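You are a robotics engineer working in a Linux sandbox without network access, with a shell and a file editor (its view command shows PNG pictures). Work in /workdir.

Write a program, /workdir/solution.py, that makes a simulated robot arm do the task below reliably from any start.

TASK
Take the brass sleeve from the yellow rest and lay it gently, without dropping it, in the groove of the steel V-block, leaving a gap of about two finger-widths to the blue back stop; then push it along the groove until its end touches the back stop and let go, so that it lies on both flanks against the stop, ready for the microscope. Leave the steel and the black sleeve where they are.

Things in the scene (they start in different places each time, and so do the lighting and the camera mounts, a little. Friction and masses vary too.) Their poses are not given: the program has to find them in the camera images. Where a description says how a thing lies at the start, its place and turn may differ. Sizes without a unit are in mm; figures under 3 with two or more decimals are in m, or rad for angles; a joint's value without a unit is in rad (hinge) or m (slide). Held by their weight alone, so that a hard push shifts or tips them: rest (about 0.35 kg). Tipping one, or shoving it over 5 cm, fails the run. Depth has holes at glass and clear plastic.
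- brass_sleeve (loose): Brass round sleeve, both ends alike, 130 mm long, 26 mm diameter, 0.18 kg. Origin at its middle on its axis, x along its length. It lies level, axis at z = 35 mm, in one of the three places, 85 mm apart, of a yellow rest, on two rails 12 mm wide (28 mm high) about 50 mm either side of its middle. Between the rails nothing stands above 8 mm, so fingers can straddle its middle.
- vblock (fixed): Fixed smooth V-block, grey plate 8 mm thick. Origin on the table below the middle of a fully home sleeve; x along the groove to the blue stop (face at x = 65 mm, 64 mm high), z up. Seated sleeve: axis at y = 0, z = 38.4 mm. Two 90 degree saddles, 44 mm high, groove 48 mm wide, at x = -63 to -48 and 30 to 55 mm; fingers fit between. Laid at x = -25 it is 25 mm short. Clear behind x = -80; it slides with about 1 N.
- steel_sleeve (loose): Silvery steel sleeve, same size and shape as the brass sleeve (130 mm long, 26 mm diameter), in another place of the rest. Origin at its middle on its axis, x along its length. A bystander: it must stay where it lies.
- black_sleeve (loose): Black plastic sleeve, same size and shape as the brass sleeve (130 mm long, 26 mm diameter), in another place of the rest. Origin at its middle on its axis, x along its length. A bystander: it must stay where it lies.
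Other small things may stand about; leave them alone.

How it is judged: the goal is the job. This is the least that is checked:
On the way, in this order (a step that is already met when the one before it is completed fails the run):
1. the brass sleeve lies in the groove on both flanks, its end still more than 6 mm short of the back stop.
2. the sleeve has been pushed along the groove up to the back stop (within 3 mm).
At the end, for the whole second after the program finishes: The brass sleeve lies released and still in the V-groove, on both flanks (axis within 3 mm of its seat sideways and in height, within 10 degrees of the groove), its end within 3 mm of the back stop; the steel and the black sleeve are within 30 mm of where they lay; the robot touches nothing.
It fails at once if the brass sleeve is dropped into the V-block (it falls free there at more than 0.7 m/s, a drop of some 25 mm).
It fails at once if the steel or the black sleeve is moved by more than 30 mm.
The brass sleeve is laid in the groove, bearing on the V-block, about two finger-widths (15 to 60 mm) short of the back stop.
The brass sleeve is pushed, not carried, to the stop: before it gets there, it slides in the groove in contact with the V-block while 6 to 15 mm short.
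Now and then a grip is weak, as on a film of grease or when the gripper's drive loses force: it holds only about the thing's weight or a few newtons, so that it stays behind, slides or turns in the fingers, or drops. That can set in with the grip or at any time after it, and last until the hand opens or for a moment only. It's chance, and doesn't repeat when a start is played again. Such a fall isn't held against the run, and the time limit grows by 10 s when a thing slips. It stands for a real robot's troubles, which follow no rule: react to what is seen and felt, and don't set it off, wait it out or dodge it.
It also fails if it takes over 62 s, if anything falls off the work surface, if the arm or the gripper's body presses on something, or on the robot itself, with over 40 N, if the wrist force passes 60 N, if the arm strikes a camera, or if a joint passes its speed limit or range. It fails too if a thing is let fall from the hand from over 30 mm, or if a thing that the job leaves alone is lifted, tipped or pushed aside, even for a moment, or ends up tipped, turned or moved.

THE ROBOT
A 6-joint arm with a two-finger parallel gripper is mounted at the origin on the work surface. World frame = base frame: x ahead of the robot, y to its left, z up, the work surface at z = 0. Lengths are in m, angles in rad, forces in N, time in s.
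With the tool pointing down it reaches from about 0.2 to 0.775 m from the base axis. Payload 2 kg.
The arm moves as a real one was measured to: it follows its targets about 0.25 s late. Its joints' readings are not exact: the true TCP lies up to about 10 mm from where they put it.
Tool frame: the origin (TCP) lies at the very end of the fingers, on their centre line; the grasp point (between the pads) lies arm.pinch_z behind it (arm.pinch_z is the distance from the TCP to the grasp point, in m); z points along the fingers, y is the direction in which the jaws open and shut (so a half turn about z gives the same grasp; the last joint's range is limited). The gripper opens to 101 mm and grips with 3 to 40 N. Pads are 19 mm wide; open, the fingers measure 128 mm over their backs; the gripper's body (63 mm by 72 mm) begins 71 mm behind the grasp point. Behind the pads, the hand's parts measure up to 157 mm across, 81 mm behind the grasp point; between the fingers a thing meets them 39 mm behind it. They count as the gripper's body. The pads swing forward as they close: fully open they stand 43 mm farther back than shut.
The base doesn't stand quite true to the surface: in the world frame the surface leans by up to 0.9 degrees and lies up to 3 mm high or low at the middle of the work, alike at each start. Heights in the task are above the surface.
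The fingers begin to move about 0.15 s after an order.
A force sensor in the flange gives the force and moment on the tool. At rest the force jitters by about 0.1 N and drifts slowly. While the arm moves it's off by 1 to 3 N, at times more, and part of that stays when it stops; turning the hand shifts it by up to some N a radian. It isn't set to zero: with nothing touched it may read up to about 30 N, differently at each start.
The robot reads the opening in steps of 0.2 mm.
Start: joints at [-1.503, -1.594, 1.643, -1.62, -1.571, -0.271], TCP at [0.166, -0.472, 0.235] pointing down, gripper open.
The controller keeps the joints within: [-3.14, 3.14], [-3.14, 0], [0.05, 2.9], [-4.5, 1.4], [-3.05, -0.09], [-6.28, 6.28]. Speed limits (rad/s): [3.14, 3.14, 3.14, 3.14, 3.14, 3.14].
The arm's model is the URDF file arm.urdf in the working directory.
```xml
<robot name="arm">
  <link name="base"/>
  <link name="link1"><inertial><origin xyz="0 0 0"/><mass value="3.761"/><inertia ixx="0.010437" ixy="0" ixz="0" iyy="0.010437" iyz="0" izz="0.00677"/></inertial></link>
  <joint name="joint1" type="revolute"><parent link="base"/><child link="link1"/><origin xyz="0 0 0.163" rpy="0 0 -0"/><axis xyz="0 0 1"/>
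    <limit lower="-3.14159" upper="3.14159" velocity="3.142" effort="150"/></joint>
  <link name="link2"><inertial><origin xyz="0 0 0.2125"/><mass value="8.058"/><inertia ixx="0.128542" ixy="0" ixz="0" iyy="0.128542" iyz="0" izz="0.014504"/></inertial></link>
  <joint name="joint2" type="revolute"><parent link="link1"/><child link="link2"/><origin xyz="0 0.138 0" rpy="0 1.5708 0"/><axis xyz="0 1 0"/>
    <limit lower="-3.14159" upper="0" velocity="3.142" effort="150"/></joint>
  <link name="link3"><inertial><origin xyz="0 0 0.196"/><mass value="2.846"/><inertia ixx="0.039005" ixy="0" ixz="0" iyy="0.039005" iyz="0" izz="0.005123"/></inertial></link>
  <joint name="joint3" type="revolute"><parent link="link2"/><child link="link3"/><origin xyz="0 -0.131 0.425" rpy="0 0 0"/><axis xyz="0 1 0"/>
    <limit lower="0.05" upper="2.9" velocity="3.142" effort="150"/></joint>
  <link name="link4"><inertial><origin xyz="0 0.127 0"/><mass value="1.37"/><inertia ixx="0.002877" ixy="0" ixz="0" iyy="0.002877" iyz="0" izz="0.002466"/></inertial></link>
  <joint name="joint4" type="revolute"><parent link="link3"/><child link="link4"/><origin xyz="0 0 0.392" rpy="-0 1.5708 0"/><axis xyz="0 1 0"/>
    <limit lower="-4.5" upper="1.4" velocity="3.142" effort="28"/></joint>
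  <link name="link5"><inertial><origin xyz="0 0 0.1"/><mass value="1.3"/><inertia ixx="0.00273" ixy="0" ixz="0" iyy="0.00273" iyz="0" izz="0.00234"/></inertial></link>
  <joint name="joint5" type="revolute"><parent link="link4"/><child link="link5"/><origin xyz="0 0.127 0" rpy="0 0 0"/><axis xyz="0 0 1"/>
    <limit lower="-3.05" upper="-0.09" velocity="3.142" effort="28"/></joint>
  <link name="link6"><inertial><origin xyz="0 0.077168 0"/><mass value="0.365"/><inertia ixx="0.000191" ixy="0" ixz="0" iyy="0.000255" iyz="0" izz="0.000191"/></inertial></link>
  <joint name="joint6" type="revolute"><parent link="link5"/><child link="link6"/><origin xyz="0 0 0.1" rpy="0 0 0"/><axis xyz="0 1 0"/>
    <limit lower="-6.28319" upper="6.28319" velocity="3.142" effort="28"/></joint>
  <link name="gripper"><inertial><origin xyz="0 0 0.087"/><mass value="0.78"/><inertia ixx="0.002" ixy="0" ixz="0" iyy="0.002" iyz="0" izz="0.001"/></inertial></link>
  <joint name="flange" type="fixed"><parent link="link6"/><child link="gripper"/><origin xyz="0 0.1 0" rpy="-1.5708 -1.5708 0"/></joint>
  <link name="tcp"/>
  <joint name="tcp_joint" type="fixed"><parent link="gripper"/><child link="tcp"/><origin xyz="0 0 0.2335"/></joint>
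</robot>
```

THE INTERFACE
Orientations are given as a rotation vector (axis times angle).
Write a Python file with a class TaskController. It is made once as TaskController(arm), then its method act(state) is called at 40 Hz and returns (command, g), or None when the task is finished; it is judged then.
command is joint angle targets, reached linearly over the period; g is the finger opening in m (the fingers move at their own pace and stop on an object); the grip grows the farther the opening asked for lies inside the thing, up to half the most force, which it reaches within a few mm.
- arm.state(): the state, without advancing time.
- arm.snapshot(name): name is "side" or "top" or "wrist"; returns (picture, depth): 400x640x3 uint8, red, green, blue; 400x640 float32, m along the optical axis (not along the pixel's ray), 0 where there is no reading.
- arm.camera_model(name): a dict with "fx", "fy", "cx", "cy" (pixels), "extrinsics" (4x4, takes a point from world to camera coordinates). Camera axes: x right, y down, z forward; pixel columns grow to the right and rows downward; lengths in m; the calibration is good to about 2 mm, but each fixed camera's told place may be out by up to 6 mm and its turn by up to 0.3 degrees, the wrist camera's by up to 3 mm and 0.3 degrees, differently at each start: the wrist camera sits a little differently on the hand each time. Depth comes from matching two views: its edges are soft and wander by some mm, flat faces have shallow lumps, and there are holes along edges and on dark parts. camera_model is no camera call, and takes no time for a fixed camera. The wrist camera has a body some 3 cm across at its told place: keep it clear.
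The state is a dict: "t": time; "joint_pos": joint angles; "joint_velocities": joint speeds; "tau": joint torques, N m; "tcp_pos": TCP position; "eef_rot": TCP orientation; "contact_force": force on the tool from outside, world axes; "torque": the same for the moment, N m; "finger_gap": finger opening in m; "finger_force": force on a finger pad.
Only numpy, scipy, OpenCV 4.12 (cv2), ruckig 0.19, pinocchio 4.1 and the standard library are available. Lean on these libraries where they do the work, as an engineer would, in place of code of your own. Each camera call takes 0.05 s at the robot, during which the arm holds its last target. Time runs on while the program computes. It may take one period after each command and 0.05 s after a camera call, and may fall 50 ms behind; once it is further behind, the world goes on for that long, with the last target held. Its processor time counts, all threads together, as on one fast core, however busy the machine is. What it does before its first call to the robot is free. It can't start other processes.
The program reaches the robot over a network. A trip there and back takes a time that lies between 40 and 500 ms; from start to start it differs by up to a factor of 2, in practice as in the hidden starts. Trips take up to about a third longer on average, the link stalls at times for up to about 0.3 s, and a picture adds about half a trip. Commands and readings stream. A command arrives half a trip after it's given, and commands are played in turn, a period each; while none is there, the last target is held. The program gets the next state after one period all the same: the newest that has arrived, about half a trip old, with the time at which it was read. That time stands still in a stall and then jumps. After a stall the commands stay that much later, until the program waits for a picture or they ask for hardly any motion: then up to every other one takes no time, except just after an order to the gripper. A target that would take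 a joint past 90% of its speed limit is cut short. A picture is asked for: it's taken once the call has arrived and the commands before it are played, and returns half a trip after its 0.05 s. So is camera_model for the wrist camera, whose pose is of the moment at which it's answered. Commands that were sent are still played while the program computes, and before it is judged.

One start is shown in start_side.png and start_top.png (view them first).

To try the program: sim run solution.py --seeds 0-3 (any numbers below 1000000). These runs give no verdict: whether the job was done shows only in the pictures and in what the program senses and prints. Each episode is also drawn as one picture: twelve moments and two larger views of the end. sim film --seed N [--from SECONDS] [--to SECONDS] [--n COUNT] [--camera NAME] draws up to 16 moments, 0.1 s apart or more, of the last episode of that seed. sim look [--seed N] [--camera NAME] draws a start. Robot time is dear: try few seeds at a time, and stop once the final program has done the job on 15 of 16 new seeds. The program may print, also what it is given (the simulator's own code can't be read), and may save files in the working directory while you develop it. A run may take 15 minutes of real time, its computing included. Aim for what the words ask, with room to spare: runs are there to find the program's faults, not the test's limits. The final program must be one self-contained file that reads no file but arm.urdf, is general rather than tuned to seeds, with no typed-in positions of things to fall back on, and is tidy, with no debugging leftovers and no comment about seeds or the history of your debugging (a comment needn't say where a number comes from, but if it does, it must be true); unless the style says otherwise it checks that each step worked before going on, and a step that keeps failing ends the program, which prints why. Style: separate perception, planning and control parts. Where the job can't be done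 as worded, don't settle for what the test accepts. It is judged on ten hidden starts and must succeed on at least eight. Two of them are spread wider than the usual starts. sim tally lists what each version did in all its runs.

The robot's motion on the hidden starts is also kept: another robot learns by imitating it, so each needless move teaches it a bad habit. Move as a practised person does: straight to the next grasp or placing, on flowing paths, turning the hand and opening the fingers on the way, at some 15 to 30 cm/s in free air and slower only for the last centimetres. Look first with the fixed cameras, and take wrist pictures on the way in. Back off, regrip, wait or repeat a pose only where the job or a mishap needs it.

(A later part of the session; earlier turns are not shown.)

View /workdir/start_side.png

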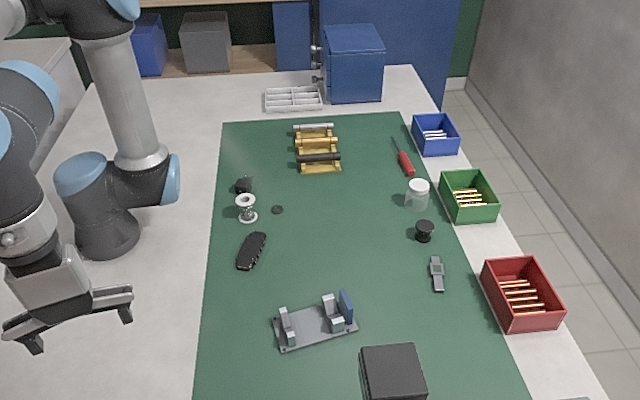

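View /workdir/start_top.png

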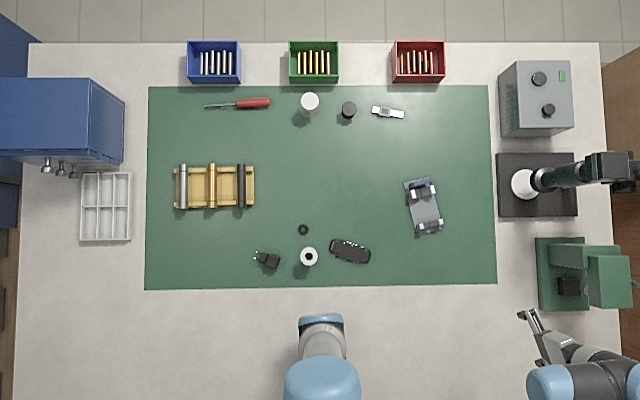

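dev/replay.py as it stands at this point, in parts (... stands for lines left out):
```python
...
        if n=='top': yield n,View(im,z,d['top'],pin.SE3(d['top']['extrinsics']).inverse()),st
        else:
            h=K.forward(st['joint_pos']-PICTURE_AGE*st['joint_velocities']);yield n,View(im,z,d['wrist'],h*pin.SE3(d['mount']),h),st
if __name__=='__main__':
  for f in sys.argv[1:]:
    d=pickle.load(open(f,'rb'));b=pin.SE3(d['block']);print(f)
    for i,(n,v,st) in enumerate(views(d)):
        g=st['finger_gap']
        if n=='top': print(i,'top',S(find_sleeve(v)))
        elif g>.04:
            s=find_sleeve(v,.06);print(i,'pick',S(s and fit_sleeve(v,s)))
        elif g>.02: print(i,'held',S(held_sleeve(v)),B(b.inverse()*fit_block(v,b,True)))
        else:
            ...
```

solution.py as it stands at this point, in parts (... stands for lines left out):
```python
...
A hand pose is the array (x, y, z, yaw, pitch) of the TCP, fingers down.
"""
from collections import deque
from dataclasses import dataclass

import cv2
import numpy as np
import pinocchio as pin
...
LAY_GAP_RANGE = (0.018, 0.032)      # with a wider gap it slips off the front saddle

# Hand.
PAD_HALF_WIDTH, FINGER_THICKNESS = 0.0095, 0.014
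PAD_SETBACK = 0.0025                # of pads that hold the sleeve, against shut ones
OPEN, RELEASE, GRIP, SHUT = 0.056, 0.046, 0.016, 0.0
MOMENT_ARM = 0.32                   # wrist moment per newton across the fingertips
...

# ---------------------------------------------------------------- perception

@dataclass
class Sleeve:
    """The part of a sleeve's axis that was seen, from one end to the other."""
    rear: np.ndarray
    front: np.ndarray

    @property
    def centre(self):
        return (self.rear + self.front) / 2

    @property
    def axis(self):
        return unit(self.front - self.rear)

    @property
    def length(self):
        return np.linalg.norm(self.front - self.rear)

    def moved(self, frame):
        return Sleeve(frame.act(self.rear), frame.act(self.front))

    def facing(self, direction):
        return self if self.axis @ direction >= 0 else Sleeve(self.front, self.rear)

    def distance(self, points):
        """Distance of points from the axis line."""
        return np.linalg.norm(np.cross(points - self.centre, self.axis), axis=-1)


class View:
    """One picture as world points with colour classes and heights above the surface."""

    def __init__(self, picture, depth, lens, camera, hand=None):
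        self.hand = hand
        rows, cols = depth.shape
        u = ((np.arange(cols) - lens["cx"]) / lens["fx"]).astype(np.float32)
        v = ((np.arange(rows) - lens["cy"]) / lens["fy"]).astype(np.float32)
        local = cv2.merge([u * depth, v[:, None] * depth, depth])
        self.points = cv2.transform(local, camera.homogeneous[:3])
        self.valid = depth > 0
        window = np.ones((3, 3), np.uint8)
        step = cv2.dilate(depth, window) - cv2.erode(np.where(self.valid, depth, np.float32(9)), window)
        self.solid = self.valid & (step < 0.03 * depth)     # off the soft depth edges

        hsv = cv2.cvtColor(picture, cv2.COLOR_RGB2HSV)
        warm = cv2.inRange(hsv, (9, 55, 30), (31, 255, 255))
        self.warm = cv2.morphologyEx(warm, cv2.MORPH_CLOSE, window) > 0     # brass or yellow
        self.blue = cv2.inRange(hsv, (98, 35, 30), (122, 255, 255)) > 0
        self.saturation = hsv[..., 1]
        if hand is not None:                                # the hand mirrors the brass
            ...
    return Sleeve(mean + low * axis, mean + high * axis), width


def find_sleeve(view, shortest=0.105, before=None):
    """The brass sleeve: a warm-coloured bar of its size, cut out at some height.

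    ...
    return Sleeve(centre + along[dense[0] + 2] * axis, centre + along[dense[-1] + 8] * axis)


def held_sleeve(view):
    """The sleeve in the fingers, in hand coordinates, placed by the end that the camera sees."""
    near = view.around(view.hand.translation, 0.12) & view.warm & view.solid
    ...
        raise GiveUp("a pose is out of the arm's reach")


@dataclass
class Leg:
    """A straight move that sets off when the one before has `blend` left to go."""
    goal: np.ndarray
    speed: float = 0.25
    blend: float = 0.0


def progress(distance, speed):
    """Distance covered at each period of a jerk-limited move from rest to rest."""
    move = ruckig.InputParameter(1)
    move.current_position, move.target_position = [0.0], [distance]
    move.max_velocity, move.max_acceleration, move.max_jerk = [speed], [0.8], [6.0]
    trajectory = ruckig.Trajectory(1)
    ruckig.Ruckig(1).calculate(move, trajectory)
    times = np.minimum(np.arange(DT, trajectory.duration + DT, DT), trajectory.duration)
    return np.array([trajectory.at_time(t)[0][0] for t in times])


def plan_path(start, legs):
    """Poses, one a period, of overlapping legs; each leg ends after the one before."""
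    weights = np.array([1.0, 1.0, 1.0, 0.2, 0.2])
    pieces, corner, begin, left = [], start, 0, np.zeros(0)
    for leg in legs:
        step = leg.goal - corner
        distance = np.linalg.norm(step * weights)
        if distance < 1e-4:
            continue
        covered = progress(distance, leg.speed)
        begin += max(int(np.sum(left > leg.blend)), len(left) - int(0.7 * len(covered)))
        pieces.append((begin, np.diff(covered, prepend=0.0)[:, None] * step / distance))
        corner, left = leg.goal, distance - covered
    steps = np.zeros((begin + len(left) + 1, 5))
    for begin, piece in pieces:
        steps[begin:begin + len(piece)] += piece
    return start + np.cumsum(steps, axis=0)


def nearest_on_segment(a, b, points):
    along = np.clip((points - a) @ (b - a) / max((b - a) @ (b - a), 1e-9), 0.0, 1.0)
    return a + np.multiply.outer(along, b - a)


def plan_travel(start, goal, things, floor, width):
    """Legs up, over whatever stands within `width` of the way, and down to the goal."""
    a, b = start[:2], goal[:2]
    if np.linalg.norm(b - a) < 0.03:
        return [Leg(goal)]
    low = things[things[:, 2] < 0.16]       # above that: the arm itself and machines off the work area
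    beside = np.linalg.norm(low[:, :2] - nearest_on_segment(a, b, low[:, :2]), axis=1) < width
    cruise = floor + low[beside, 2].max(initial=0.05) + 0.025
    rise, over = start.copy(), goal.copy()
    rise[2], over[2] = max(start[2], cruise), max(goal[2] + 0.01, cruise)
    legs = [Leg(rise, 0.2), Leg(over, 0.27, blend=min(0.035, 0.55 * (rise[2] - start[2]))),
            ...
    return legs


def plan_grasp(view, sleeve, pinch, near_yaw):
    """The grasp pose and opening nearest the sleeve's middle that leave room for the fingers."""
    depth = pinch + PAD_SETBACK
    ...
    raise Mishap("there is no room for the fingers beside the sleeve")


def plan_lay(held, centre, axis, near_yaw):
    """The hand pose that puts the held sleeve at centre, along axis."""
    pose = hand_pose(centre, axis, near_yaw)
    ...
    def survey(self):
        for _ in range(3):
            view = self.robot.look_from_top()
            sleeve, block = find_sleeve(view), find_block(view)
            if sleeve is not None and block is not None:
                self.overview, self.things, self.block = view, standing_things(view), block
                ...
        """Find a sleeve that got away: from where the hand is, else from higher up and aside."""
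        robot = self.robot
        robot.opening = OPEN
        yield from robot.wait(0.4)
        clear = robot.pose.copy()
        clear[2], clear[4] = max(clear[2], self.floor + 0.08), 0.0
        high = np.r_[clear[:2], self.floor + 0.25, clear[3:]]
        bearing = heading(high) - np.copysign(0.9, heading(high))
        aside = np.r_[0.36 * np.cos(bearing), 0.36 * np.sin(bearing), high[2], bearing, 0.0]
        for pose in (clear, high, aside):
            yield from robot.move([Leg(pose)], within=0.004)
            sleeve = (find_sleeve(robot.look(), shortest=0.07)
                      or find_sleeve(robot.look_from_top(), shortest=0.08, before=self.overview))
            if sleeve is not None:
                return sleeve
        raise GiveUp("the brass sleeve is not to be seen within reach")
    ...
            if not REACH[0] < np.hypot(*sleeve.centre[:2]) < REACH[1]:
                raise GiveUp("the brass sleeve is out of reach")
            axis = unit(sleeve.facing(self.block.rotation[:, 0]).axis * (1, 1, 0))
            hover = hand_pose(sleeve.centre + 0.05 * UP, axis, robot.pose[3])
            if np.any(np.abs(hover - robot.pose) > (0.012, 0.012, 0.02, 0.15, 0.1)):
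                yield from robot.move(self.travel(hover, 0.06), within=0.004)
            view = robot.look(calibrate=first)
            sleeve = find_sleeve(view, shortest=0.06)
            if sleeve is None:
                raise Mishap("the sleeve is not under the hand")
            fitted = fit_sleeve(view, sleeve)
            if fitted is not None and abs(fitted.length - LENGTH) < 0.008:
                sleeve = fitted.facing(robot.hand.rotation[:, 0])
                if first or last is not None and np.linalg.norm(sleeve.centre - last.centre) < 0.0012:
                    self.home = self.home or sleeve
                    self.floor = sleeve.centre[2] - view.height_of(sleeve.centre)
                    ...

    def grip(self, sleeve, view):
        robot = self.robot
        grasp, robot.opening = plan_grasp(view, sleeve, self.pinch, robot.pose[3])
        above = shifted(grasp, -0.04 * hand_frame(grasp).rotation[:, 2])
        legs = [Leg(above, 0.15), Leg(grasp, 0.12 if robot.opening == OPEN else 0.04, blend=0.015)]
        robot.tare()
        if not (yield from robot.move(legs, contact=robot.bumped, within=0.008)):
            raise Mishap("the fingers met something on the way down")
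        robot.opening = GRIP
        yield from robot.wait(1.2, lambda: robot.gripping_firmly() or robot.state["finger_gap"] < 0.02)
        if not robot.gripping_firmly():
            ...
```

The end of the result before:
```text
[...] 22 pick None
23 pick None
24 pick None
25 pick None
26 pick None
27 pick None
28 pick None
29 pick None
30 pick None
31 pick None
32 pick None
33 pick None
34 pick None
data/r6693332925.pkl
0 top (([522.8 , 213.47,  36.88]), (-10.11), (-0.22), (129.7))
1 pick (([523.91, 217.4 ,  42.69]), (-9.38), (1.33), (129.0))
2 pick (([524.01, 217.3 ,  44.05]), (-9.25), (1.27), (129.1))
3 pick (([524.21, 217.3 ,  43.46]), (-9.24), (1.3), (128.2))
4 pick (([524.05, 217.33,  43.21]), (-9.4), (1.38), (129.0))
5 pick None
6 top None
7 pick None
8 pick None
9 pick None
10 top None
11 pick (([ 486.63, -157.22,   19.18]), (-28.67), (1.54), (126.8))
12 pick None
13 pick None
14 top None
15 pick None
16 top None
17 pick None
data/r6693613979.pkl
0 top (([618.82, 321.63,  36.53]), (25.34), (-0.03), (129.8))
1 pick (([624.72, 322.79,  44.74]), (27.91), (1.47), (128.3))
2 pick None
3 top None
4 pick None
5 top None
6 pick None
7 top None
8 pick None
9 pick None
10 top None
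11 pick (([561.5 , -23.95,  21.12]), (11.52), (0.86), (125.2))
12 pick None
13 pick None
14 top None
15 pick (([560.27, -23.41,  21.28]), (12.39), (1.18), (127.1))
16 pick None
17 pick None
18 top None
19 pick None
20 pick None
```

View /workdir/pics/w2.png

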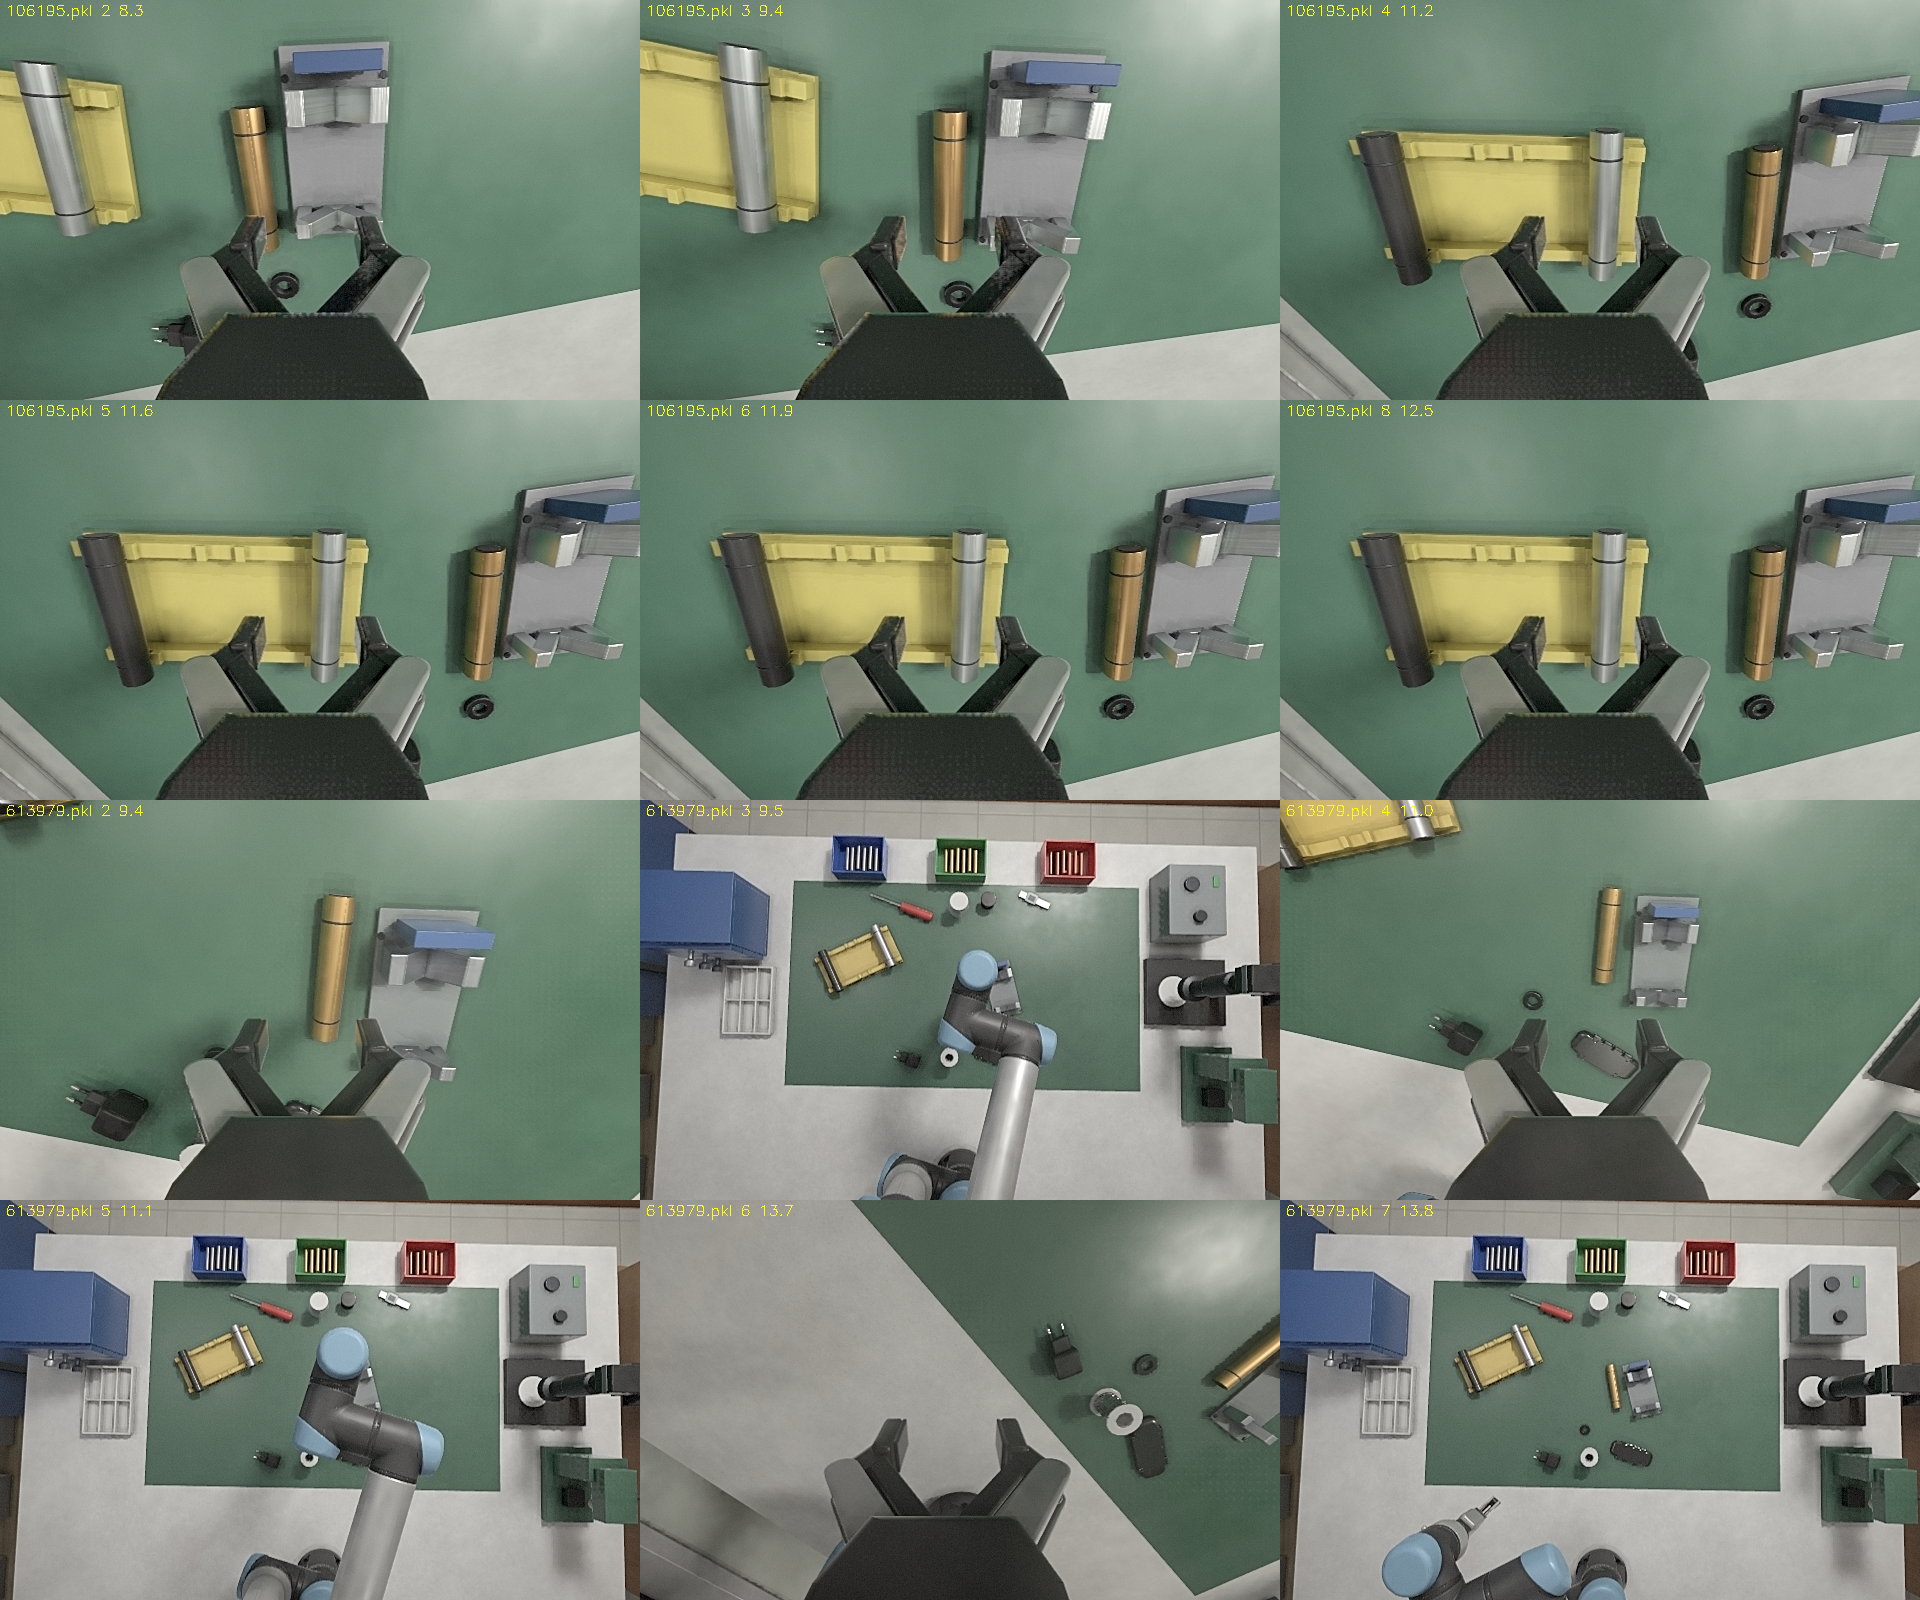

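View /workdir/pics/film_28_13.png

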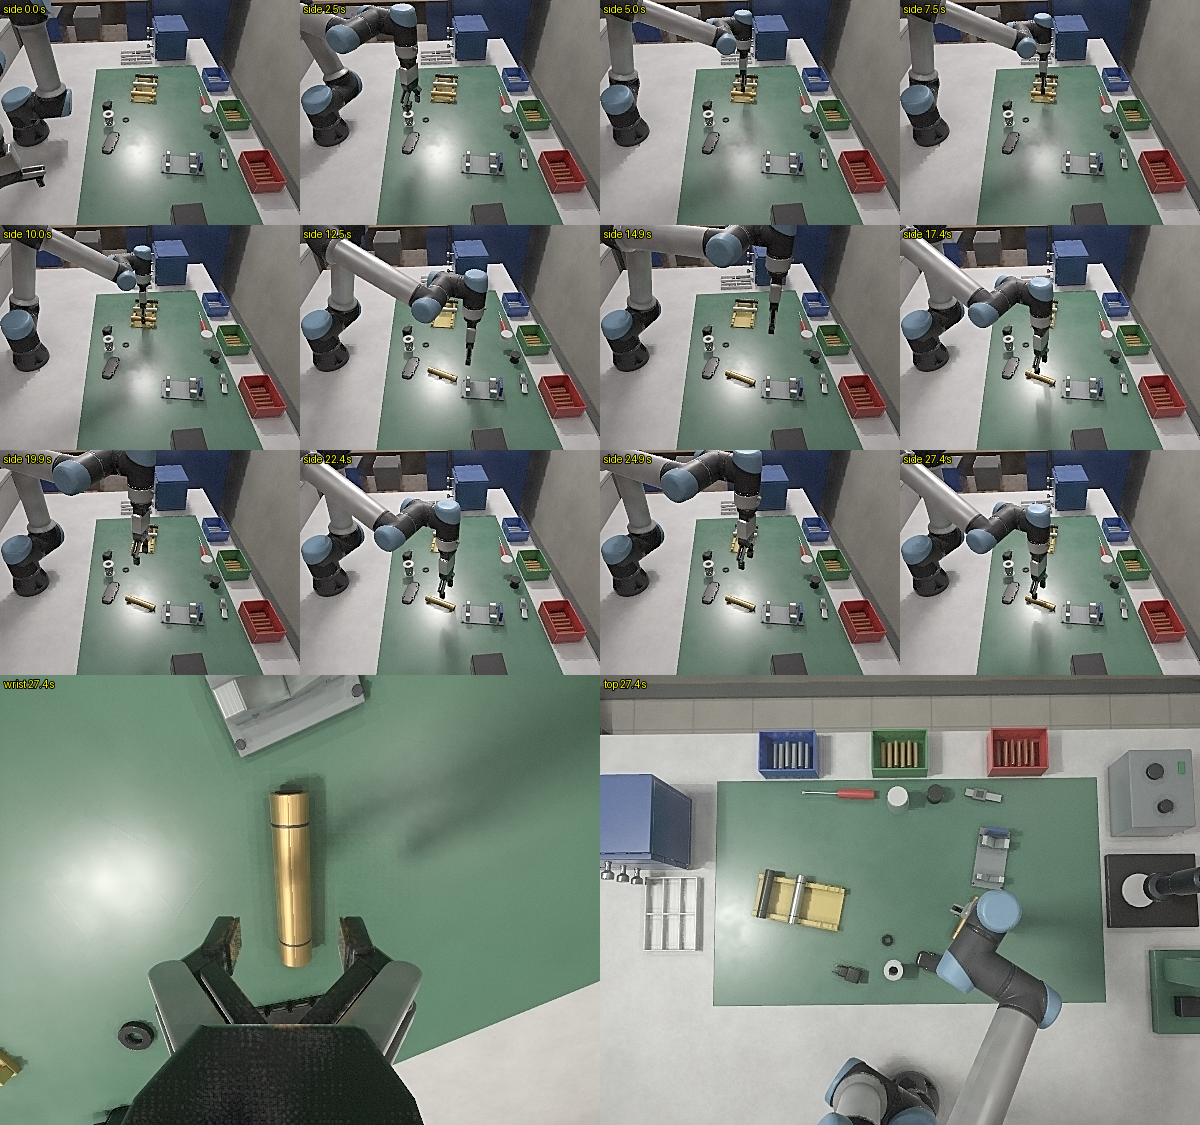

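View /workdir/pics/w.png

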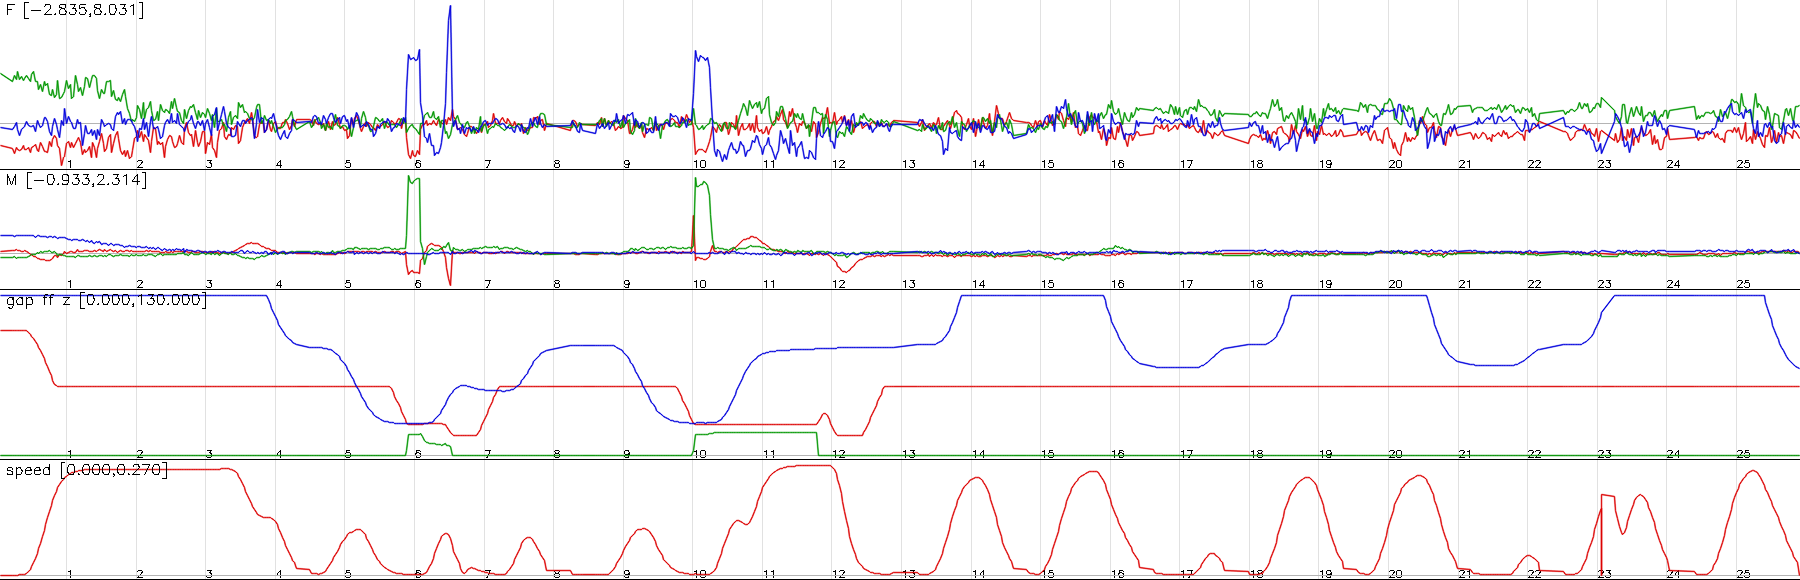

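```bash
cd /workdir; python3 - <<'E'
s=open('solution.py').read()
def rep(a,b):
    global s
    assert s.count(a)==1,a
    s=s.replace(a,b)
rep('''        self.warm = cv2.morphologyEx(warm, cv2.MORPH_CLOSE, window) > 0     # brass or yellow
''','''        glints = window if hand is None else np.ones((5, 5), np.uint8)
        self.warm = cv2.morphologyEx(warm, cv2.MORPH_CLOSE, glints) > 0     # brass or yellow
''')
a=s.index("def find_sleeve(");b=s.index("def held_sleeve")
s=s[:a]+'''def warm_bars(view, mask, levels, shortest):
    """Warm-coloured bars of a sleeve's size that stand clear at one of the levels, likeliest first.

    The yellow rest has much the same colour as brass, but lies lower than what rests on it.
    """
    mask = mask & view.warm & (view.height < 0.10)
    bars = []
    for level in levels:
        for pixels in view.blobs(mask & (view.height > level), 100):
            bar, width = outline_sleeve(view.pick(pixels[::1 + len(pixels) // 1500]))
            if (shortest < bar.length < LENGTH + 0.02 and 0.012 < width < 0.036
                    and np.hypot(*bar.centre[:2]) < REACH[1]):
                colour = np.median(view.saturation.ravel()[pixels])
                bars.append((colour * min(bar.length, LENGTH) * min(width, 0.02), bar))
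    return [bar for _, bar in sorted(bars, key=lambda entry: -entry[0])]


def find_sleeve_far(view, before=None):
    """The brass sleeve in a top view: on the rest, or anywhere that has changed since `before`."""
    bars = []
    if before is not None:
        changed = view.valid & (np.abs(view.height - before.height) > 0.009)
        bars = warm_bars(view, changed, (0.014, 0.022, 0.030), 0.08)
    bars = bars or warm_bars(view, view.valid, (0.026, 0.031, 0.036), 0.105)
    return bars[0] if bars else None


def find_sleeve_near(view):
    """The brass sleeve, or the part of it that shows, in a wrist view."""
    for levels in ((0.036, 0.030), (0.014, 0.022, 0.046)):
        for bar in warm_bars(view, view.valid, levels, 0.06)[:4]:
            sleeve = fit_sleeve(view, bar)
            if sleeve is not None:
                return sleeve
    return None


def fit_sleeve(view, guess):
    """Fit a cylinder to a close view near a guess; None if no brass sleeve is there."""
    near = view.around(guess.centre, 0.11)
    points = view.points[near].astype(float)
    close = guess.distance(points) < 2.5 * RADIUS
    points, solid, warm = points[close], view.solid[near][close], view.warm[near][close]

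    def cross_section(sleeve):
        side = unit(np.cross(UP, sleeve.axis))
        axes = np.column_stack([sleeve.axis, side, np.cross(sleeve.axis, side)])
        x, y, z = ((points - sleeve.centre) @ axes).T
        return axes, x, y, z, np.abs(np.hypot(y, z) - RADIUS)

    sleeve = guess
    for band in (0.006, 0.0025):
        axes, x, y, z, off = cross_section(sleeve)
        skin = solid & (off < band) & (z > 0.002) & (np.abs(x) < guess.length / 2)
        if np.sum(skin & warm) < 200:
            return None
        x, y, z = thinned(np.c_[x, y, z][skin & warm], 1200).T
        fit = least_squares(lambda p: np.hypot(y - p[0] - p[1] * x, z - p[2] - p[3] * x) - RADIUS,
                            np.zeros(4), loss="soft_l1", f_scale=0.0005, x_scale=(1, 20, 1, 20), max_nfev=12)
        centre = sleeve.centre + axes @ (0.0, fit.x[0], fit.x[2])
        axis = unit(axes @ (1.0, fit.x[1], fit.x[3]))
        sleeve = Sleeve(centre - axis * guess.length / 2, centre + axis * guess.length / 2)

    _, x, _, z, off = cross_section(sleeve)
    crest = (off < 0.0015) & (z > 0.009)
    along = np.sort(x[crest & warm])
    dense = np.flatnonzero(along[10:] - along[:-10] < 0.0015)     # stray points make no end
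    if (len(dense) < 100 or np.median(np.abs(fit.fun)) > 0.001 or warm[skin].mean() < 0.55
            or view.height_of(centre) < RADIUS - 0.003):
        return None
    return Sleeve(centre + along[dense[0] + 2] * axis, centre + along[dense[-1] + 8] * axis)


'''+s[b:]
a=s.index("def plan_grasp(");b=s.index("def plan_lay(")
s=s[:a]+'''@dataclass
class Grasp:
    pose: np.ndarray
    opening: float
    feel: bool          # so little room below that the fingertips must feel for the floor


def plan_grasp(view, sleeve, pinch, near_yaw):
    """The grasp nearest the sleeve's middle that leaves room for the hand."""
    points = view.points[view.around(sleeve.centre, 0.11) & view.solid].astype(float)
    in_hand = to_frame(view.hand, points)
    foreign = (in_hand[:, 2] > 0) | (np.abs(in_hand[:, 0]) > 0.05) | (np.abs(in_hand[:, 1]) > 0.085)
    points = points[foreign & (sleeve.distance(points) > RADIUS + 0.003)]
    middle = hand_pose(sleeve.centre, sleeve.axis, near_yaw)
    frame = hand_frame(middle)
    x, y, z = to_frame(frame, points).T

    def room(shift, opening):
        """How far the TCP can pass the sleeve's axis before the hand meets something."""
        parts = ((PAD_HALF_WIDTH + 0.003, opening / 2 + FINGER_THICKNESS + 0.001, 0.0),
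                 (0.015, opening / 2 + 0.035, 0.035), (0.04, 0.08, 0.08))
        free = view.height_of(sleeve.centre + shift * sleeve.axis)
        for half_x, half_y, setback in parts:
            under = z[(np.abs(x - shift) < half_x) & (np.abs(y) < half_y)]
            if len(under) > 8:
                free = min(free, np.partition(under, 8)[8] + setback)
        return free

    def grasp_at(shift, depth):
        return shifted(middle, frame.rotation @ (shift, 0.0, depth))

    for shifts in ((0.0, 0.008, -0.008, 0.016, 0.024, 0.032), (-0.016, -0.024, -0.031)):
        for shift, opening in product(shifts, (OPEN, 0.044, 0.035)):
            if (free := room(shift, opening)) > 0.0095:
                return Grasp(grasp_at(shift, min(pinch + PAD_SETBACK, free - 0.002)), opening, False)
        for shift, opening in product(shifts, (0.035, 0.030)):
            if (free := room(shift, opening)) > 0.002:
                return Grasp(grasp_at(shift, min(pinch + PAD_SETBACK, free + 0.008)), opening, True)
    raise GiveUp("there is no room for the fingers beside the sleeve")


'''+s[b:]
rep("from dataclasses import dataclass\n","from dataclasses import dataclass\nfrom itertools import product\n")
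rep("0.0095, 0.014\n","0.0095, 0.0135\n")
rep("find_sleeve(view), find_block(view)","find_sleeve_far(view), find_block(view)")
rep('''            sleeve = (find_sleeve(robot.look(), shortest=0.07)
                      or find_sleeve(robot.look_from_top(), shortest=0.08, before=self.overview))
''','''            sleeve = find_sleeve_near(robot.look()) or find_sleeve_far(robot.look_from_top(), self.overview)
''')
rep('''        yield from robot.wait(0.4)
        clear = robot.pose.copy()
        clear[2], clear[4] = max(clear[2], self.floor + 0.08), 0.0
''','''        yield from robot.wait(0.6, lambda: robot.state["finger_gap"] > 0.035)
        clear = robot.pose.copy()
        clear[2], clear[4] = max(clear[2], self.floor + 0.085), 0.0
''')
rep('''            hover = hand_pose(sleeve.centre + 0.05 * UP, axis, robot.pose[3])
''','''            hover = hand_pose(sleeve.centre + 0.05 * UP, axis, robot.pose[3])
            hover[2] = max(hover[2], self.floor + tallest(self.things, hover[:2], hover[:2], 0.06) + 0.02)
''')
rep('''            sleeve = find_sleeve(view, shortest=0.06)
            if sleeve is None:
                raise Mishap("the sleeve is not under the hand")
            fitted = fit_sleeve(view, sleeve)
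            if fitted is not None and abs(fitted.length - LENGTH) < 0.008:
                sleeve = fitted.facing(robot.hand.rotation[:, 0])
''','''            sleeve = find_sleeve_near(view)
            if sleeve is None:
                raise Mishap("the sleeve is not under the hand")
            sleeve = sleeve.facing(robot.hand.rotation[:, 0])
            if abs(sleeve.length - LENGTH) < 0.008 and np.linalg.norm(sleeve.centre[:2] - robot.pose[:2]) < 0.035:
''')
rep('''    low = things[things[:, 2] < 0.16]       # above that: the arm itself and machines off the work area
    beside = np.linalg.norm(low[:, :2] - nearest_on_segment(a, b, low[:, :2]), axis=1) < width
    cruise = floor + low[beside, 2].max(initial=0.05) + 0.025
''','''    cruise = floor + tallest(things, a, b, width) + 0.025
''')
rep('''def plan_travel(''','''def tallest(things, a, b, width):
    """Height of the tallest thing within `width` of the way from a to b."""
    low = things[things[:, 2] < 0.16]       # above that: the arm itself and machines off the work area
    beside = np.linalg.norm(low[:, :2] - nearest_on_segment(a, b, low[:, :2]), axis=1) < width
    return low[beside, 2].max(initial=0.05)


def plan_travel(''')
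a=s.index("        grasp, robot.opening = plan_grasp");b=s.index("        robot.opening = GRIP")
s=s[:a]+'''        grasp = plan_grasp(view, sleeve, self.pinch, robot.pose[3])
        robot.opening = grasp.opening
        down = hand_frame(grasp.pose).rotation[:, 2]
        above = shifted(grasp.pose, -0.04 * down)
        tight = grasp.opening < OPEN or view.height_of(sleeve.centre) < 0.03
        if tight:
            above[2] = max(above[2], robot.pose[2] - 0.01)
        legs = [Leg(above, 0.15), Leg(shifted(grasp.pose, -0.012 * grasp.feel * down), 0.05 if tight else 0.12,
                                      blend=0.002 if tight else 0.015)]
        robot.tare()
        if not (yield from robot.move(legs, contact=robot.bumped, within=0.003 if tight else 0.008)):
            raise Mishap("the fingers met something on the way down")
        if grasp.feel and not (yield from robot.move([Leg(grasp.pose, 0.006)], within=0.0005,
                                                     contact=lambda: robot.wrench[2] > 3.0)):
            yield from robot.move([Leg(shifted(robot.pose, -0.0022 * down))], within=0.001)
'''+s[b:]
open('solution.py','w').write(s)
r=open('dev/replay.py').read()
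r=r.replace("print(i,'top',S(find_sleeve(v)))","print(i,'top',S(find_sleeve_far(v,v0 if i else None)));v0=v if i==0 else v0")
r=r.replace("s=find_sleeve(v,.06);print(i,'pick',S(s and fit_sleeve(v,s)))","s=T(find_sleeve_near,v);print(i,'pick',S(s),G(v,s))")
r=r.replace("if __name__","""def G(v,s):
    try:
        if s and s.length>.12:
            g=plan_grasp(v,s.facing((1,0,0)),.015,0);return (g.pose[:3]-s.centre)*1e3,g.opening,g.feel
    except GiveUp as e: return e
if __name__""")
open('dev/replay.py','w').write(r)
E
OMP_NUM_THREADS=1 python3 dev/replay.py data/r*.pkl data/old/*.pkl | sed 's/np.float64//g;s/array//g' | cut -c1-170 | awk '/^data/{n=0} n++<16'
```

```text
data/r6546066182.pkl
0 top (([585.93, 212.65,  37.01]), (3.5), (0.87), (127.0))
[find_sleeve_near 61]1 pick (([591.53, 221.55,  40.  ]), (4.44), (1.18), (128.9)) (([  0.36,   0.03, -17.5 ]), 0.056, False)
2 held (([ -0.62,   0.1 , -17.44]), (-0.22), (0.08), (130.0)) (([ 0.04, -1.58, -0.85]), (-0.2))
3 rear (([-0.54,  0.33, -0.35]), (-0.07)) [-89.11   0.12  38.14   8.83  -0.29  38.1 ]
4 rear (([-0.,  0.,  0.]), (0.0)) [-64.32   0.19  38.09  40.65  -0.28  38.2 ]
data/r6609650092.pkl
0 top (([579.26, 224.56,  35.64]), (5.35), (0.45), (128.9))
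[find_sleeve_near 44]1 pick (([574.66, 231.61,  43.34]), (7.58), (1.55), (128.4)) (([  0.47,   0.06, -17.49]), 0.056, False)
2 held (([ -1.23,  -0.22, -13.27]), (-0.15), (-1.13), (130.0)) (([ 0.41, -1.25, -0.78]), (0.33))
3 rear (([-0.91,  0.47, -0.52]), (-0.08)) [-89.09  -0.11  38.27   9.33   0.17  38.07]
4 rear (([-0.03,  0.07,  0.02]), (-0.06)) [-64.93  -0.08  38.19  40.87   0.03  38.07]
data/r6693106195.pkl
0 top (([581.42, 239.52,  32.94]), (-23.42), (0.1), (126.1))
[find_sleeve_near 43]1 pick (([584.24, 245.48,  44.85]), (-21.19), (0.91), (128.3)) (([  0.26,  -0.1 , -17.5 ]), 0.056, False)
[find_sleeve_near 67]2 pick (([491.52,  31.77,  21.36]), (-11.27), (1.05), (127.4)) (([  0.23,  -0.05, -12.59]), 0.035, True)
[find_sleeve_near 63]3 pick (([491.69,  32.72,  20.54]), (-11.35), (1.09), (128.8)) (([  0.24,  -0.05, -12.59]), 0.035, True)
[find_sleeve_near 66]4 pick (([494.58,  33.15,  18.94]), (-11.17), (1.2), (128.6)) (([  0.26,  -0.05, -12.74]), 0.035, True)
[find_sleeve_near 66]5 pick (([494.21,  32.58,  19.27]), (-10.99), (1.23), (128.9)) (([  0.27,  -0.05, -12.66]), 0.035, True)
[find_sleeve_near 68]6 pick (([494.01,  32.63,  19.39]), (-11.08), (1.1), (128.7)) (([  0.23,  -0.05, -12.51]), 0.035, True)
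[find_sleeve_near 66]7 pick (([494.08,  32.58,  19.31]), (-10.82), (1.2), (128.4)) (([  0.26,  -0.05, -12.52]), 0.035, True)
[find_sleeve_near 69]8 pick (([494.1 ,  32.58,  19.4 ]), (-11.05), (1.12), (129.0)) (([  0.24,  -0.05, -12.34]), 0.035, True)
[find_sleeve_near 68]9 pick (([494.06,  32.44,  19.66]), (-10.92), (1.23), (128.9)) (([  0.27,  -0.05, -12.74]), 0.035, True)
[find_sleeve_near 69]10 pick (([494.16,  32.42,  19.38]), (-10.84), (1.17), (128.1)) (([  0.25,  -0.05, -12.67]), 0.035, True)
[find_sleeve_near 68]11 pick (([494.36,  32.48,  19.32]), (-10.91), (1.22), (128.6)) (([  0.25,  -0.05, -12.21]), 0.035, True)
[find_sleeve_near 67]12 pick (([494.12,  32.51,  19.35]), (-11.0), (1.2), (128.9)) (([  0.26,  -0.05, -12.45]), 0.035, True)
[find_sleeve_near 73]13 pick (([494.17,  32.61,  19.3 ]), (-10.95), (1.14), (128.8)) (([  0.25,  -0.05, -12.62]), 0.035, True)
[find_sleeve_near 72]14 pick (([494.29,  32.56,  19.34]), (-11.03), (1.23), (128.2)) (([  0.27,  -0.05, -12.7 ]), 0.035, True)
data/r6693332925.pkl
0 top (([521.21, 213.95,  37.51]), (-9.87), (0.1), (126.3))
[find_sleeve_near 35]1 pick (([523.96, 217.49,  42.67]), (-9.36), (1.29), (129.2)) (([  0.39,  -0.06, -17.5 ]), 0.056, False)
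[find_sleeve_near 33]2 pick (([524.02, 217.36,  43.99]), (-9.33), (1.28), (129.1)) (([  0.39,  -0.06, -17.5 ]), 0.056, False)
[find_sleeve_near 37]3 pick (([524.19, 217.36,  43.42]), (-9.29), (1.31), (128.3)) (([  0.4 ,  -0.06, -17.5 ]), 0.056, False)
[find_sleeve_near 38]4 pick (([523.94, 217.35,  43.21]), (-9.4), (1.38), (129.2)) (([  0.42,  -0.07, -17.49]), 0.056, False)
[find_sleeve_near 48]5 pick None None
6 top None
[find_sleeve_near 38]7 pick (([ 489.68, -159.66,   18.06]), (-27.67), (1.32), (122.8)) (([ 0.15, -0.08, -7.56]), 0.035, False)
[find_sleeve_near 43]8 pick (([ 485.48, -156.93,   18.36]), (-28.46), (1.36), (128.2)) (([ 0.16, -0.09, -7.75]), 0.056, False)
[find_sleeve_near 41]9 pick (([ 485.71, -156.77,   19.58]), (-28.56), (1.33), (128.2)) (([ 0.16, -0.09, -7.7 ]), 0.056, False)
10 top None
[find_sleeve_near 39]11 pick (([ 486.26, -157.27,   19.26]), (-28.38), (1.26), (127.6)) (([  0.33,  -0.18, -17.26]), 0.035, True)
[find_sleeve_near 39]12 pick (([ 484.54, -156.42,   18.23]), (-28.65), (1.26), (130.3)) (([ 0.15, -0.08, -7.95]), 0.056, False)
[find_sleeve_near 38]13 pick (([ 485.06, -156.86,   19.35]), (-28.47), (1.37), (128.6)) (([ 0.17, -0.09, -7.94]), 0.056, False)
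14 top None
data/r6693613979.pkl
0 top (([618.86, 321.61,  37.41]), (25.68), (0.13), (129.9))
[find_sleeve_near 36]1 pick (([624.67, 322.76,  44.74]), (27.91), (1.47), (128.5)) (([  0.4 ,   0.21, -17.49]), 0.056, False)
[find_sleeve_near 40]2 pick (([559.67, -24.31,  20.53]), (12.15), (1.38), (128.2)) (([  0.26,   0.06, -10.92]), 0.035, True)
3 top None
[find_sleeve_near 42]4 pick (([560.97, -23.55,  21.33]), (11.96), (1.38), (126.1)) (([  0.26,   0.06, -11.25]), 0.035, True)
5 top None
[find_sleeve_near 35]6 pick (([539.36, -18.12,  18.21]), (12.14), (1.0), (81.6)) None
7 top (([550.45, -23.06,  16.95]), (11.34), (-0.05), (126.9))
[find_sleeve_near 41]8 pick (([559.55, -24.63,  19.96]), (12.4), (1.45), (128.3)) (([  0.26,   0.06, -10.48]), 0.035, True)
[find_sleeve_near 40]9 pick (([559.61, -24.38,  20.95]), (12.37), (1.36), (127.2)) (([  0.25,   0.05, -10.68]), 0.035, True)
10 top None
[find_sleeve_near 45]11 pick (([561.12, -23.53,  21.16]), (12.48), (0.97), (125.9)) (([  0.18,   0.04, -10.76]), 0.035, True)
[find_sleeve_near 44]12 pick (([558.95, -24.26,  20.07]), (12.49), (1.35), (128.9)) (([  0.24,   0.05, -10.62]), 0.035, True)
[find_sleeve_near 43]13 pick (([559.01, -24.32,  21.17]), (12.32), (1.35), (128.6)) (([  0.25,   0.05, -10.91]), 0.035, True)
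14 top None
data/old/r1799216040386.pkl
0 top (([466.12, 149.34,  34.64]), (13.56), (-0.41), (125.9))
[find_sleeve_near 43]1 pick (([475.17, 145.33,  40.85]), (17.82), (1.3), (129.0)) (([  0.38,   0.12, -17.5 ]), 0.056, False)
2 held (([ -0.86,  -0.13, -18.19]), (-0.26), (0.12), (130.0)) (([-0.02,  0.11,  0.25]), (0.3))
3 rear (([-1.24,  1.74,  0.62]), (0.14)) [-88.3    0.19  38.25   9.13  -0.07  38.13]
4 rear (([-0.58,  1.49,  1.43]), (0.08)) [-64.23   0.19  38.24  42.28  -0.21  38.08]
data/old/r1799216043341.pkl
0 top (([622.07, 117.49,  40.8 ]), (-18.45), (1.22), (128.0))
[find_sleeve_near 37]1 pick (([626.62, 128.35,  43.17]), (-13.46), (1.12), (129.4)) (([  0.33,  -0.08, -17.5 ]), 0.056, False)
2 held (([ -1.12,  -0.13, -17.87]), (0.01), (0.09), (130.0)) (([0.1 , 0.03, 0.31]), (0.13))
3 rear (([-0.81,  1.67,  0.88]), (0.23)) [-89.07   0.16  38.27   6.83  -0.43  38.15]
4 rear (([-0.03,  0.95,  1.47]), (0.03)) [-64.07   0.32  38.16  41.04   0.22  38.29]
data/old/r1799216047307.pkl
0 top (([607.51, 306.67,  37.05]), (-3.27), (0.99), (131.3))
[find_sleeve_near 52]1 pick (([604.53, 313.03,  43.52]), (-2.07), (1.16), (127.8)) (([  0.35,  -0.01, -17.5 ]), 0.056, False)
2 held (([ -1.37,  -0.09, -18.21]), (0.09), (-0.06), (130.0)) (([-0.05,  0.36,  0.21]), (-0.1))
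3 rear (([-0.66,  2.42,  1.01]), (-0.33)) [-88.74  -0.21  38.04   8.89  -0.17  37.94]
4 rear (([-0.24,  2.07,  1.67]), (-0.28)) [-63.91  -0.06  37.71  43.25  -0.17  38.07]
data/old/r1799216197469.pkl
0 top (([419.77, 268.35,  32.77]), (-12.73), (-0.66), (127.6))
[find_sleeve_near 54]1 pick (([423.54, 276.14,  39.21]), (-11.62), (0.96), (128.9)) (([  0.29,  -0.06, -17.5 ]), 0.056, False)
2 held (([ -0.88,  -0.17, -17.28]), (0.14), (0.0), (130.0)) (([ 0.02,  0.05, -0.01]), (-0.09))
3 rear (([-1.21,  1.63,  0.28]), (-0.2)) [-88.23  -0.06  38.2    7.65  -0.04  38.21]
4 rear (([-0.44,  1.08,  0.8 ]), (-0.33)) [-64.25  -0.02  38.01  39.49   0.06  38.15]
data/old/r1799216199229.pkl
0 top (([577.81, 163.95,  27.67]), (-2.33), (0.7), (125.9))
[find_sleeve_near 52]1 pick (([583.11, 170.95,  43.5 ]), (-1.32), (1.02), (128.6)) (([  0.31,  -0.01, -17.5 ]), 0.056, False)
2 held (([ -0.82,  -0.21, -17.36]), (0.15), (0.0), (130.0)) (([-0.06,  0.09,  0.02]), (-0.12))
3 held (([ -0.79,  -0.25, -13.92]), (0.49), (0.09), (130.0)) (([-0.29,  0.38,  0.19]), (-0.21))
4 rear (([-0.43,  2.9 ,  0.45]), (0.29)) [-88.79  -0.09  38.2    8.65  -0.71  37.89]
5 rear (([-0.01,  1.56,  0.94]), (-0.29)) [-63.86  -0.07  38.23  41.32   0.43  37.99]
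data/old/r1799216202983.pkl
0 top (([539.09, 272.83,  36.1 ]), (12.88), (-0.09), (126.4))
[find_sleeve_near 54]1 pick (([546.98, 282.68,  45.39]), (13.24), (1.22), (128.1)) (([  0.36,   0.09, -17.5 ]), 0.056, False)
2 held (([ -1.4 ,  -0.23, -17.18]), (-0.01), (0.06), (130.0)) (([-0.01, -0.29,  0.  ]), (0.35))
3 rear (([-0.63,  1.17,  0.19]), (0.14)) [-88.51  -0.07  38.03   8.58   0.32  38.01]
4 rear (([-0.17,  1.1 ,  0.74]), (0.34)) [-63.95   0.2   37.88  41.19  -0.11  38.05]
data/old/r1799216238652.pkl
0 top (([539.51, 220.02,  28.31]), (-26.09), (0.22), (130.0))
[find_sleeve_near 52]1 pick (([543.07, 228.57,  42.79]), (-22.87), (0.91), (129.4)) (([  0.25,  -0.11, -17.5 ]), 0.056, False)
2 held (([ -0.7 ,   0.09, -17.5 ]), (0.04), (0.14), (130.0)) (([ 0.01, -0.02, -0.  ]), (0.03))
3 rear (([-0.69,  1.56,  0.45]), (0.7)) [-88.93  -0.06  38.12   9.66  -0.29  38.02]
4 rear (([-0.02,  0.75,  0.76]), (0.32)) [-64.02  -0.09  38.05  41.89   0.22  38.13]
data/old/r1799216264222.pkl
0 top (([465.75,  56.56,  35.82]), (-3.54), (0.34), (130.2))
[find_sleeve_near 55]1 pick (([478.14,  60.67,  40.22]), (-1.03), (1.34), (128.6)) (([  0.41,  -0.01, -17.5 ]), 0.056, False)
2 held (([ -1.08,   0.08, -17.12]), (-0.13), (0.17), (130.0)) (([-0.13, -0.07, -0.02]), (0.14))
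3 rear (([-0.87,  1.09,  0.57]), (-0.12)) [-88.62   0.01  38.16  11.49   0.44  38.  ]
4 rear (([-0.16,  0.69,  1.09]), (0.04)) [-63.71   0.32  38.09  43.61   0.21  38.02]
data/old/r1799216286563.pkl
0 top (([493.65, 249.7 ,  32.55]), (25.67), (0.09), (127.1))
[find_sleeve_near 54]1 pick (([496.97, 256.47,  39.74]), (28.34), (1.32), (129.0)) (([  0.36,   0.19, -17.5 ]), 0.056, False)
2 held (([ -0.38,  -0.07, -17.82]), (-0.05), (-0.09), (130.0)) (([ 0.15, -0.69, -0.73]), (0.46))
3 rear (([-0.43,  1.28, -0.1 ]), (0.57)) [-89.41   0.15  38.16  11.13  -0.36  38.18]
[find_sleeve_near 49]4 pick (([ 552.76, -285.15,   43.56]), (-12.45), (1.13), (111.3)) None
[find_sleeve_near 46]5 pick (([ 562.25, -288.24,   42.03]), (-12.62), (1.09), (129.4)) (([  0.32,  -0.07, -17.5 ]), 0.056, False)
[find_sleeve_near 49]6 pick (([ 562.08, -288.27,   42.46]), (-12.72), (1.07), (128.5)) (([  0.32,  -0.07, -17.5 ]), 0.056, False)
7 held (([ -1.02,   0.03, -17.09]), (-0.15), (-0.15), (130.0)) (([ 0.01, -0.39, -0.  ]), (0.46))
8 rear (([-0.41,  1.05,  0.02]), (0.29)) [-89.85  -0.11  38.09  11.32  -0.19  38.09]
9 rear (([0.01, 0.48, 0.34]), (0.12)) [-63.32  -0.03  38.14  43.41   0.4   38.11]
data/old/r1799216376204.pkl
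0 top (([579.26, 224.56,  35.64]), (5.35), (0.45), (128.9))
[find_sleeve_near 53]1 pick (([574.66, 231.61,  43.34]), (7.58), (1.55), (128.4)) (([  0.47,   0.06, -17.49]), 0.056, False)
2 held (([ -1.39,  -0.17, -17.52]), (-0.35), (-0.05), (130.0)) (([ 0.04, -0.16, -0.52]), (-0.3))
3 rear (([-1.16,  1.61, -0.2 ]), (-0.6)) [-88.86   0.23  38.04   9.09   0.18  38.06]
[find_sleeve_near 49]4 pick (([ 495.51, -295.61,   45.5 ]), (12.49), (1.22), (108.9)) None
[find_sleeve_near 49]5 pick (([ 506.76, -294.08,   44.12]), (12.49), (1.26), (128.6)) (([  0.38,   0.08, -17.5 ]), 0.056, False)
[find_sleeve_near 51]6 pick (([ 506.6 , -294.12,   44.49]), (12.49), (1.26), (128.4)) (([  0.38,   0.08, -17.5 ]), 0.056, False)
7 held (([ -0.93,  -0.23, -16.93]), (-0.1), (-0.01), (130.0)) (([0.11, 0.34, 0.11]), (-0.21))
8 rear (([-1.09,  1.92, -0.16]), (-0.33)) [-89.19   0.28  38.06   9.35  -0.16  38.01]
[find_sleeve_near 45]9 pick (([ 494.82, -295.66,   45.43]), (12.54), (1.11), (109.5)) None
[find_sleeve_near 31]10 pick (([ 506.86, -294.01,   44.15]), (12.5), (1.24), (127.6)) (([  0.37,   0.08, -17.5 ]), 0.056, False)
[find_sleeve_near 34]11 pick (([ 506.55, -294.17,   44.44]), (12.38), (1.2), (128.1)) (([  0.36,   0.08, -17.5 ]), 0.056, False)
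12 held (([ -1.4 ,  -0.21, -17.01]), (-0.2), (-0.04), (130.0)) (([0.07, 0.36, 0.06]), (-0.37))
13 rear (([-1.12,  1.68, -0.26]), (-0.61)) [-88.98   0.11  38.05   9.38   0.23  38.16]
[find_sleeve_near 36]14 pick (([ 495.27, -295.65,   45.45]), (12.55), (1.07), (108.6)) None
```

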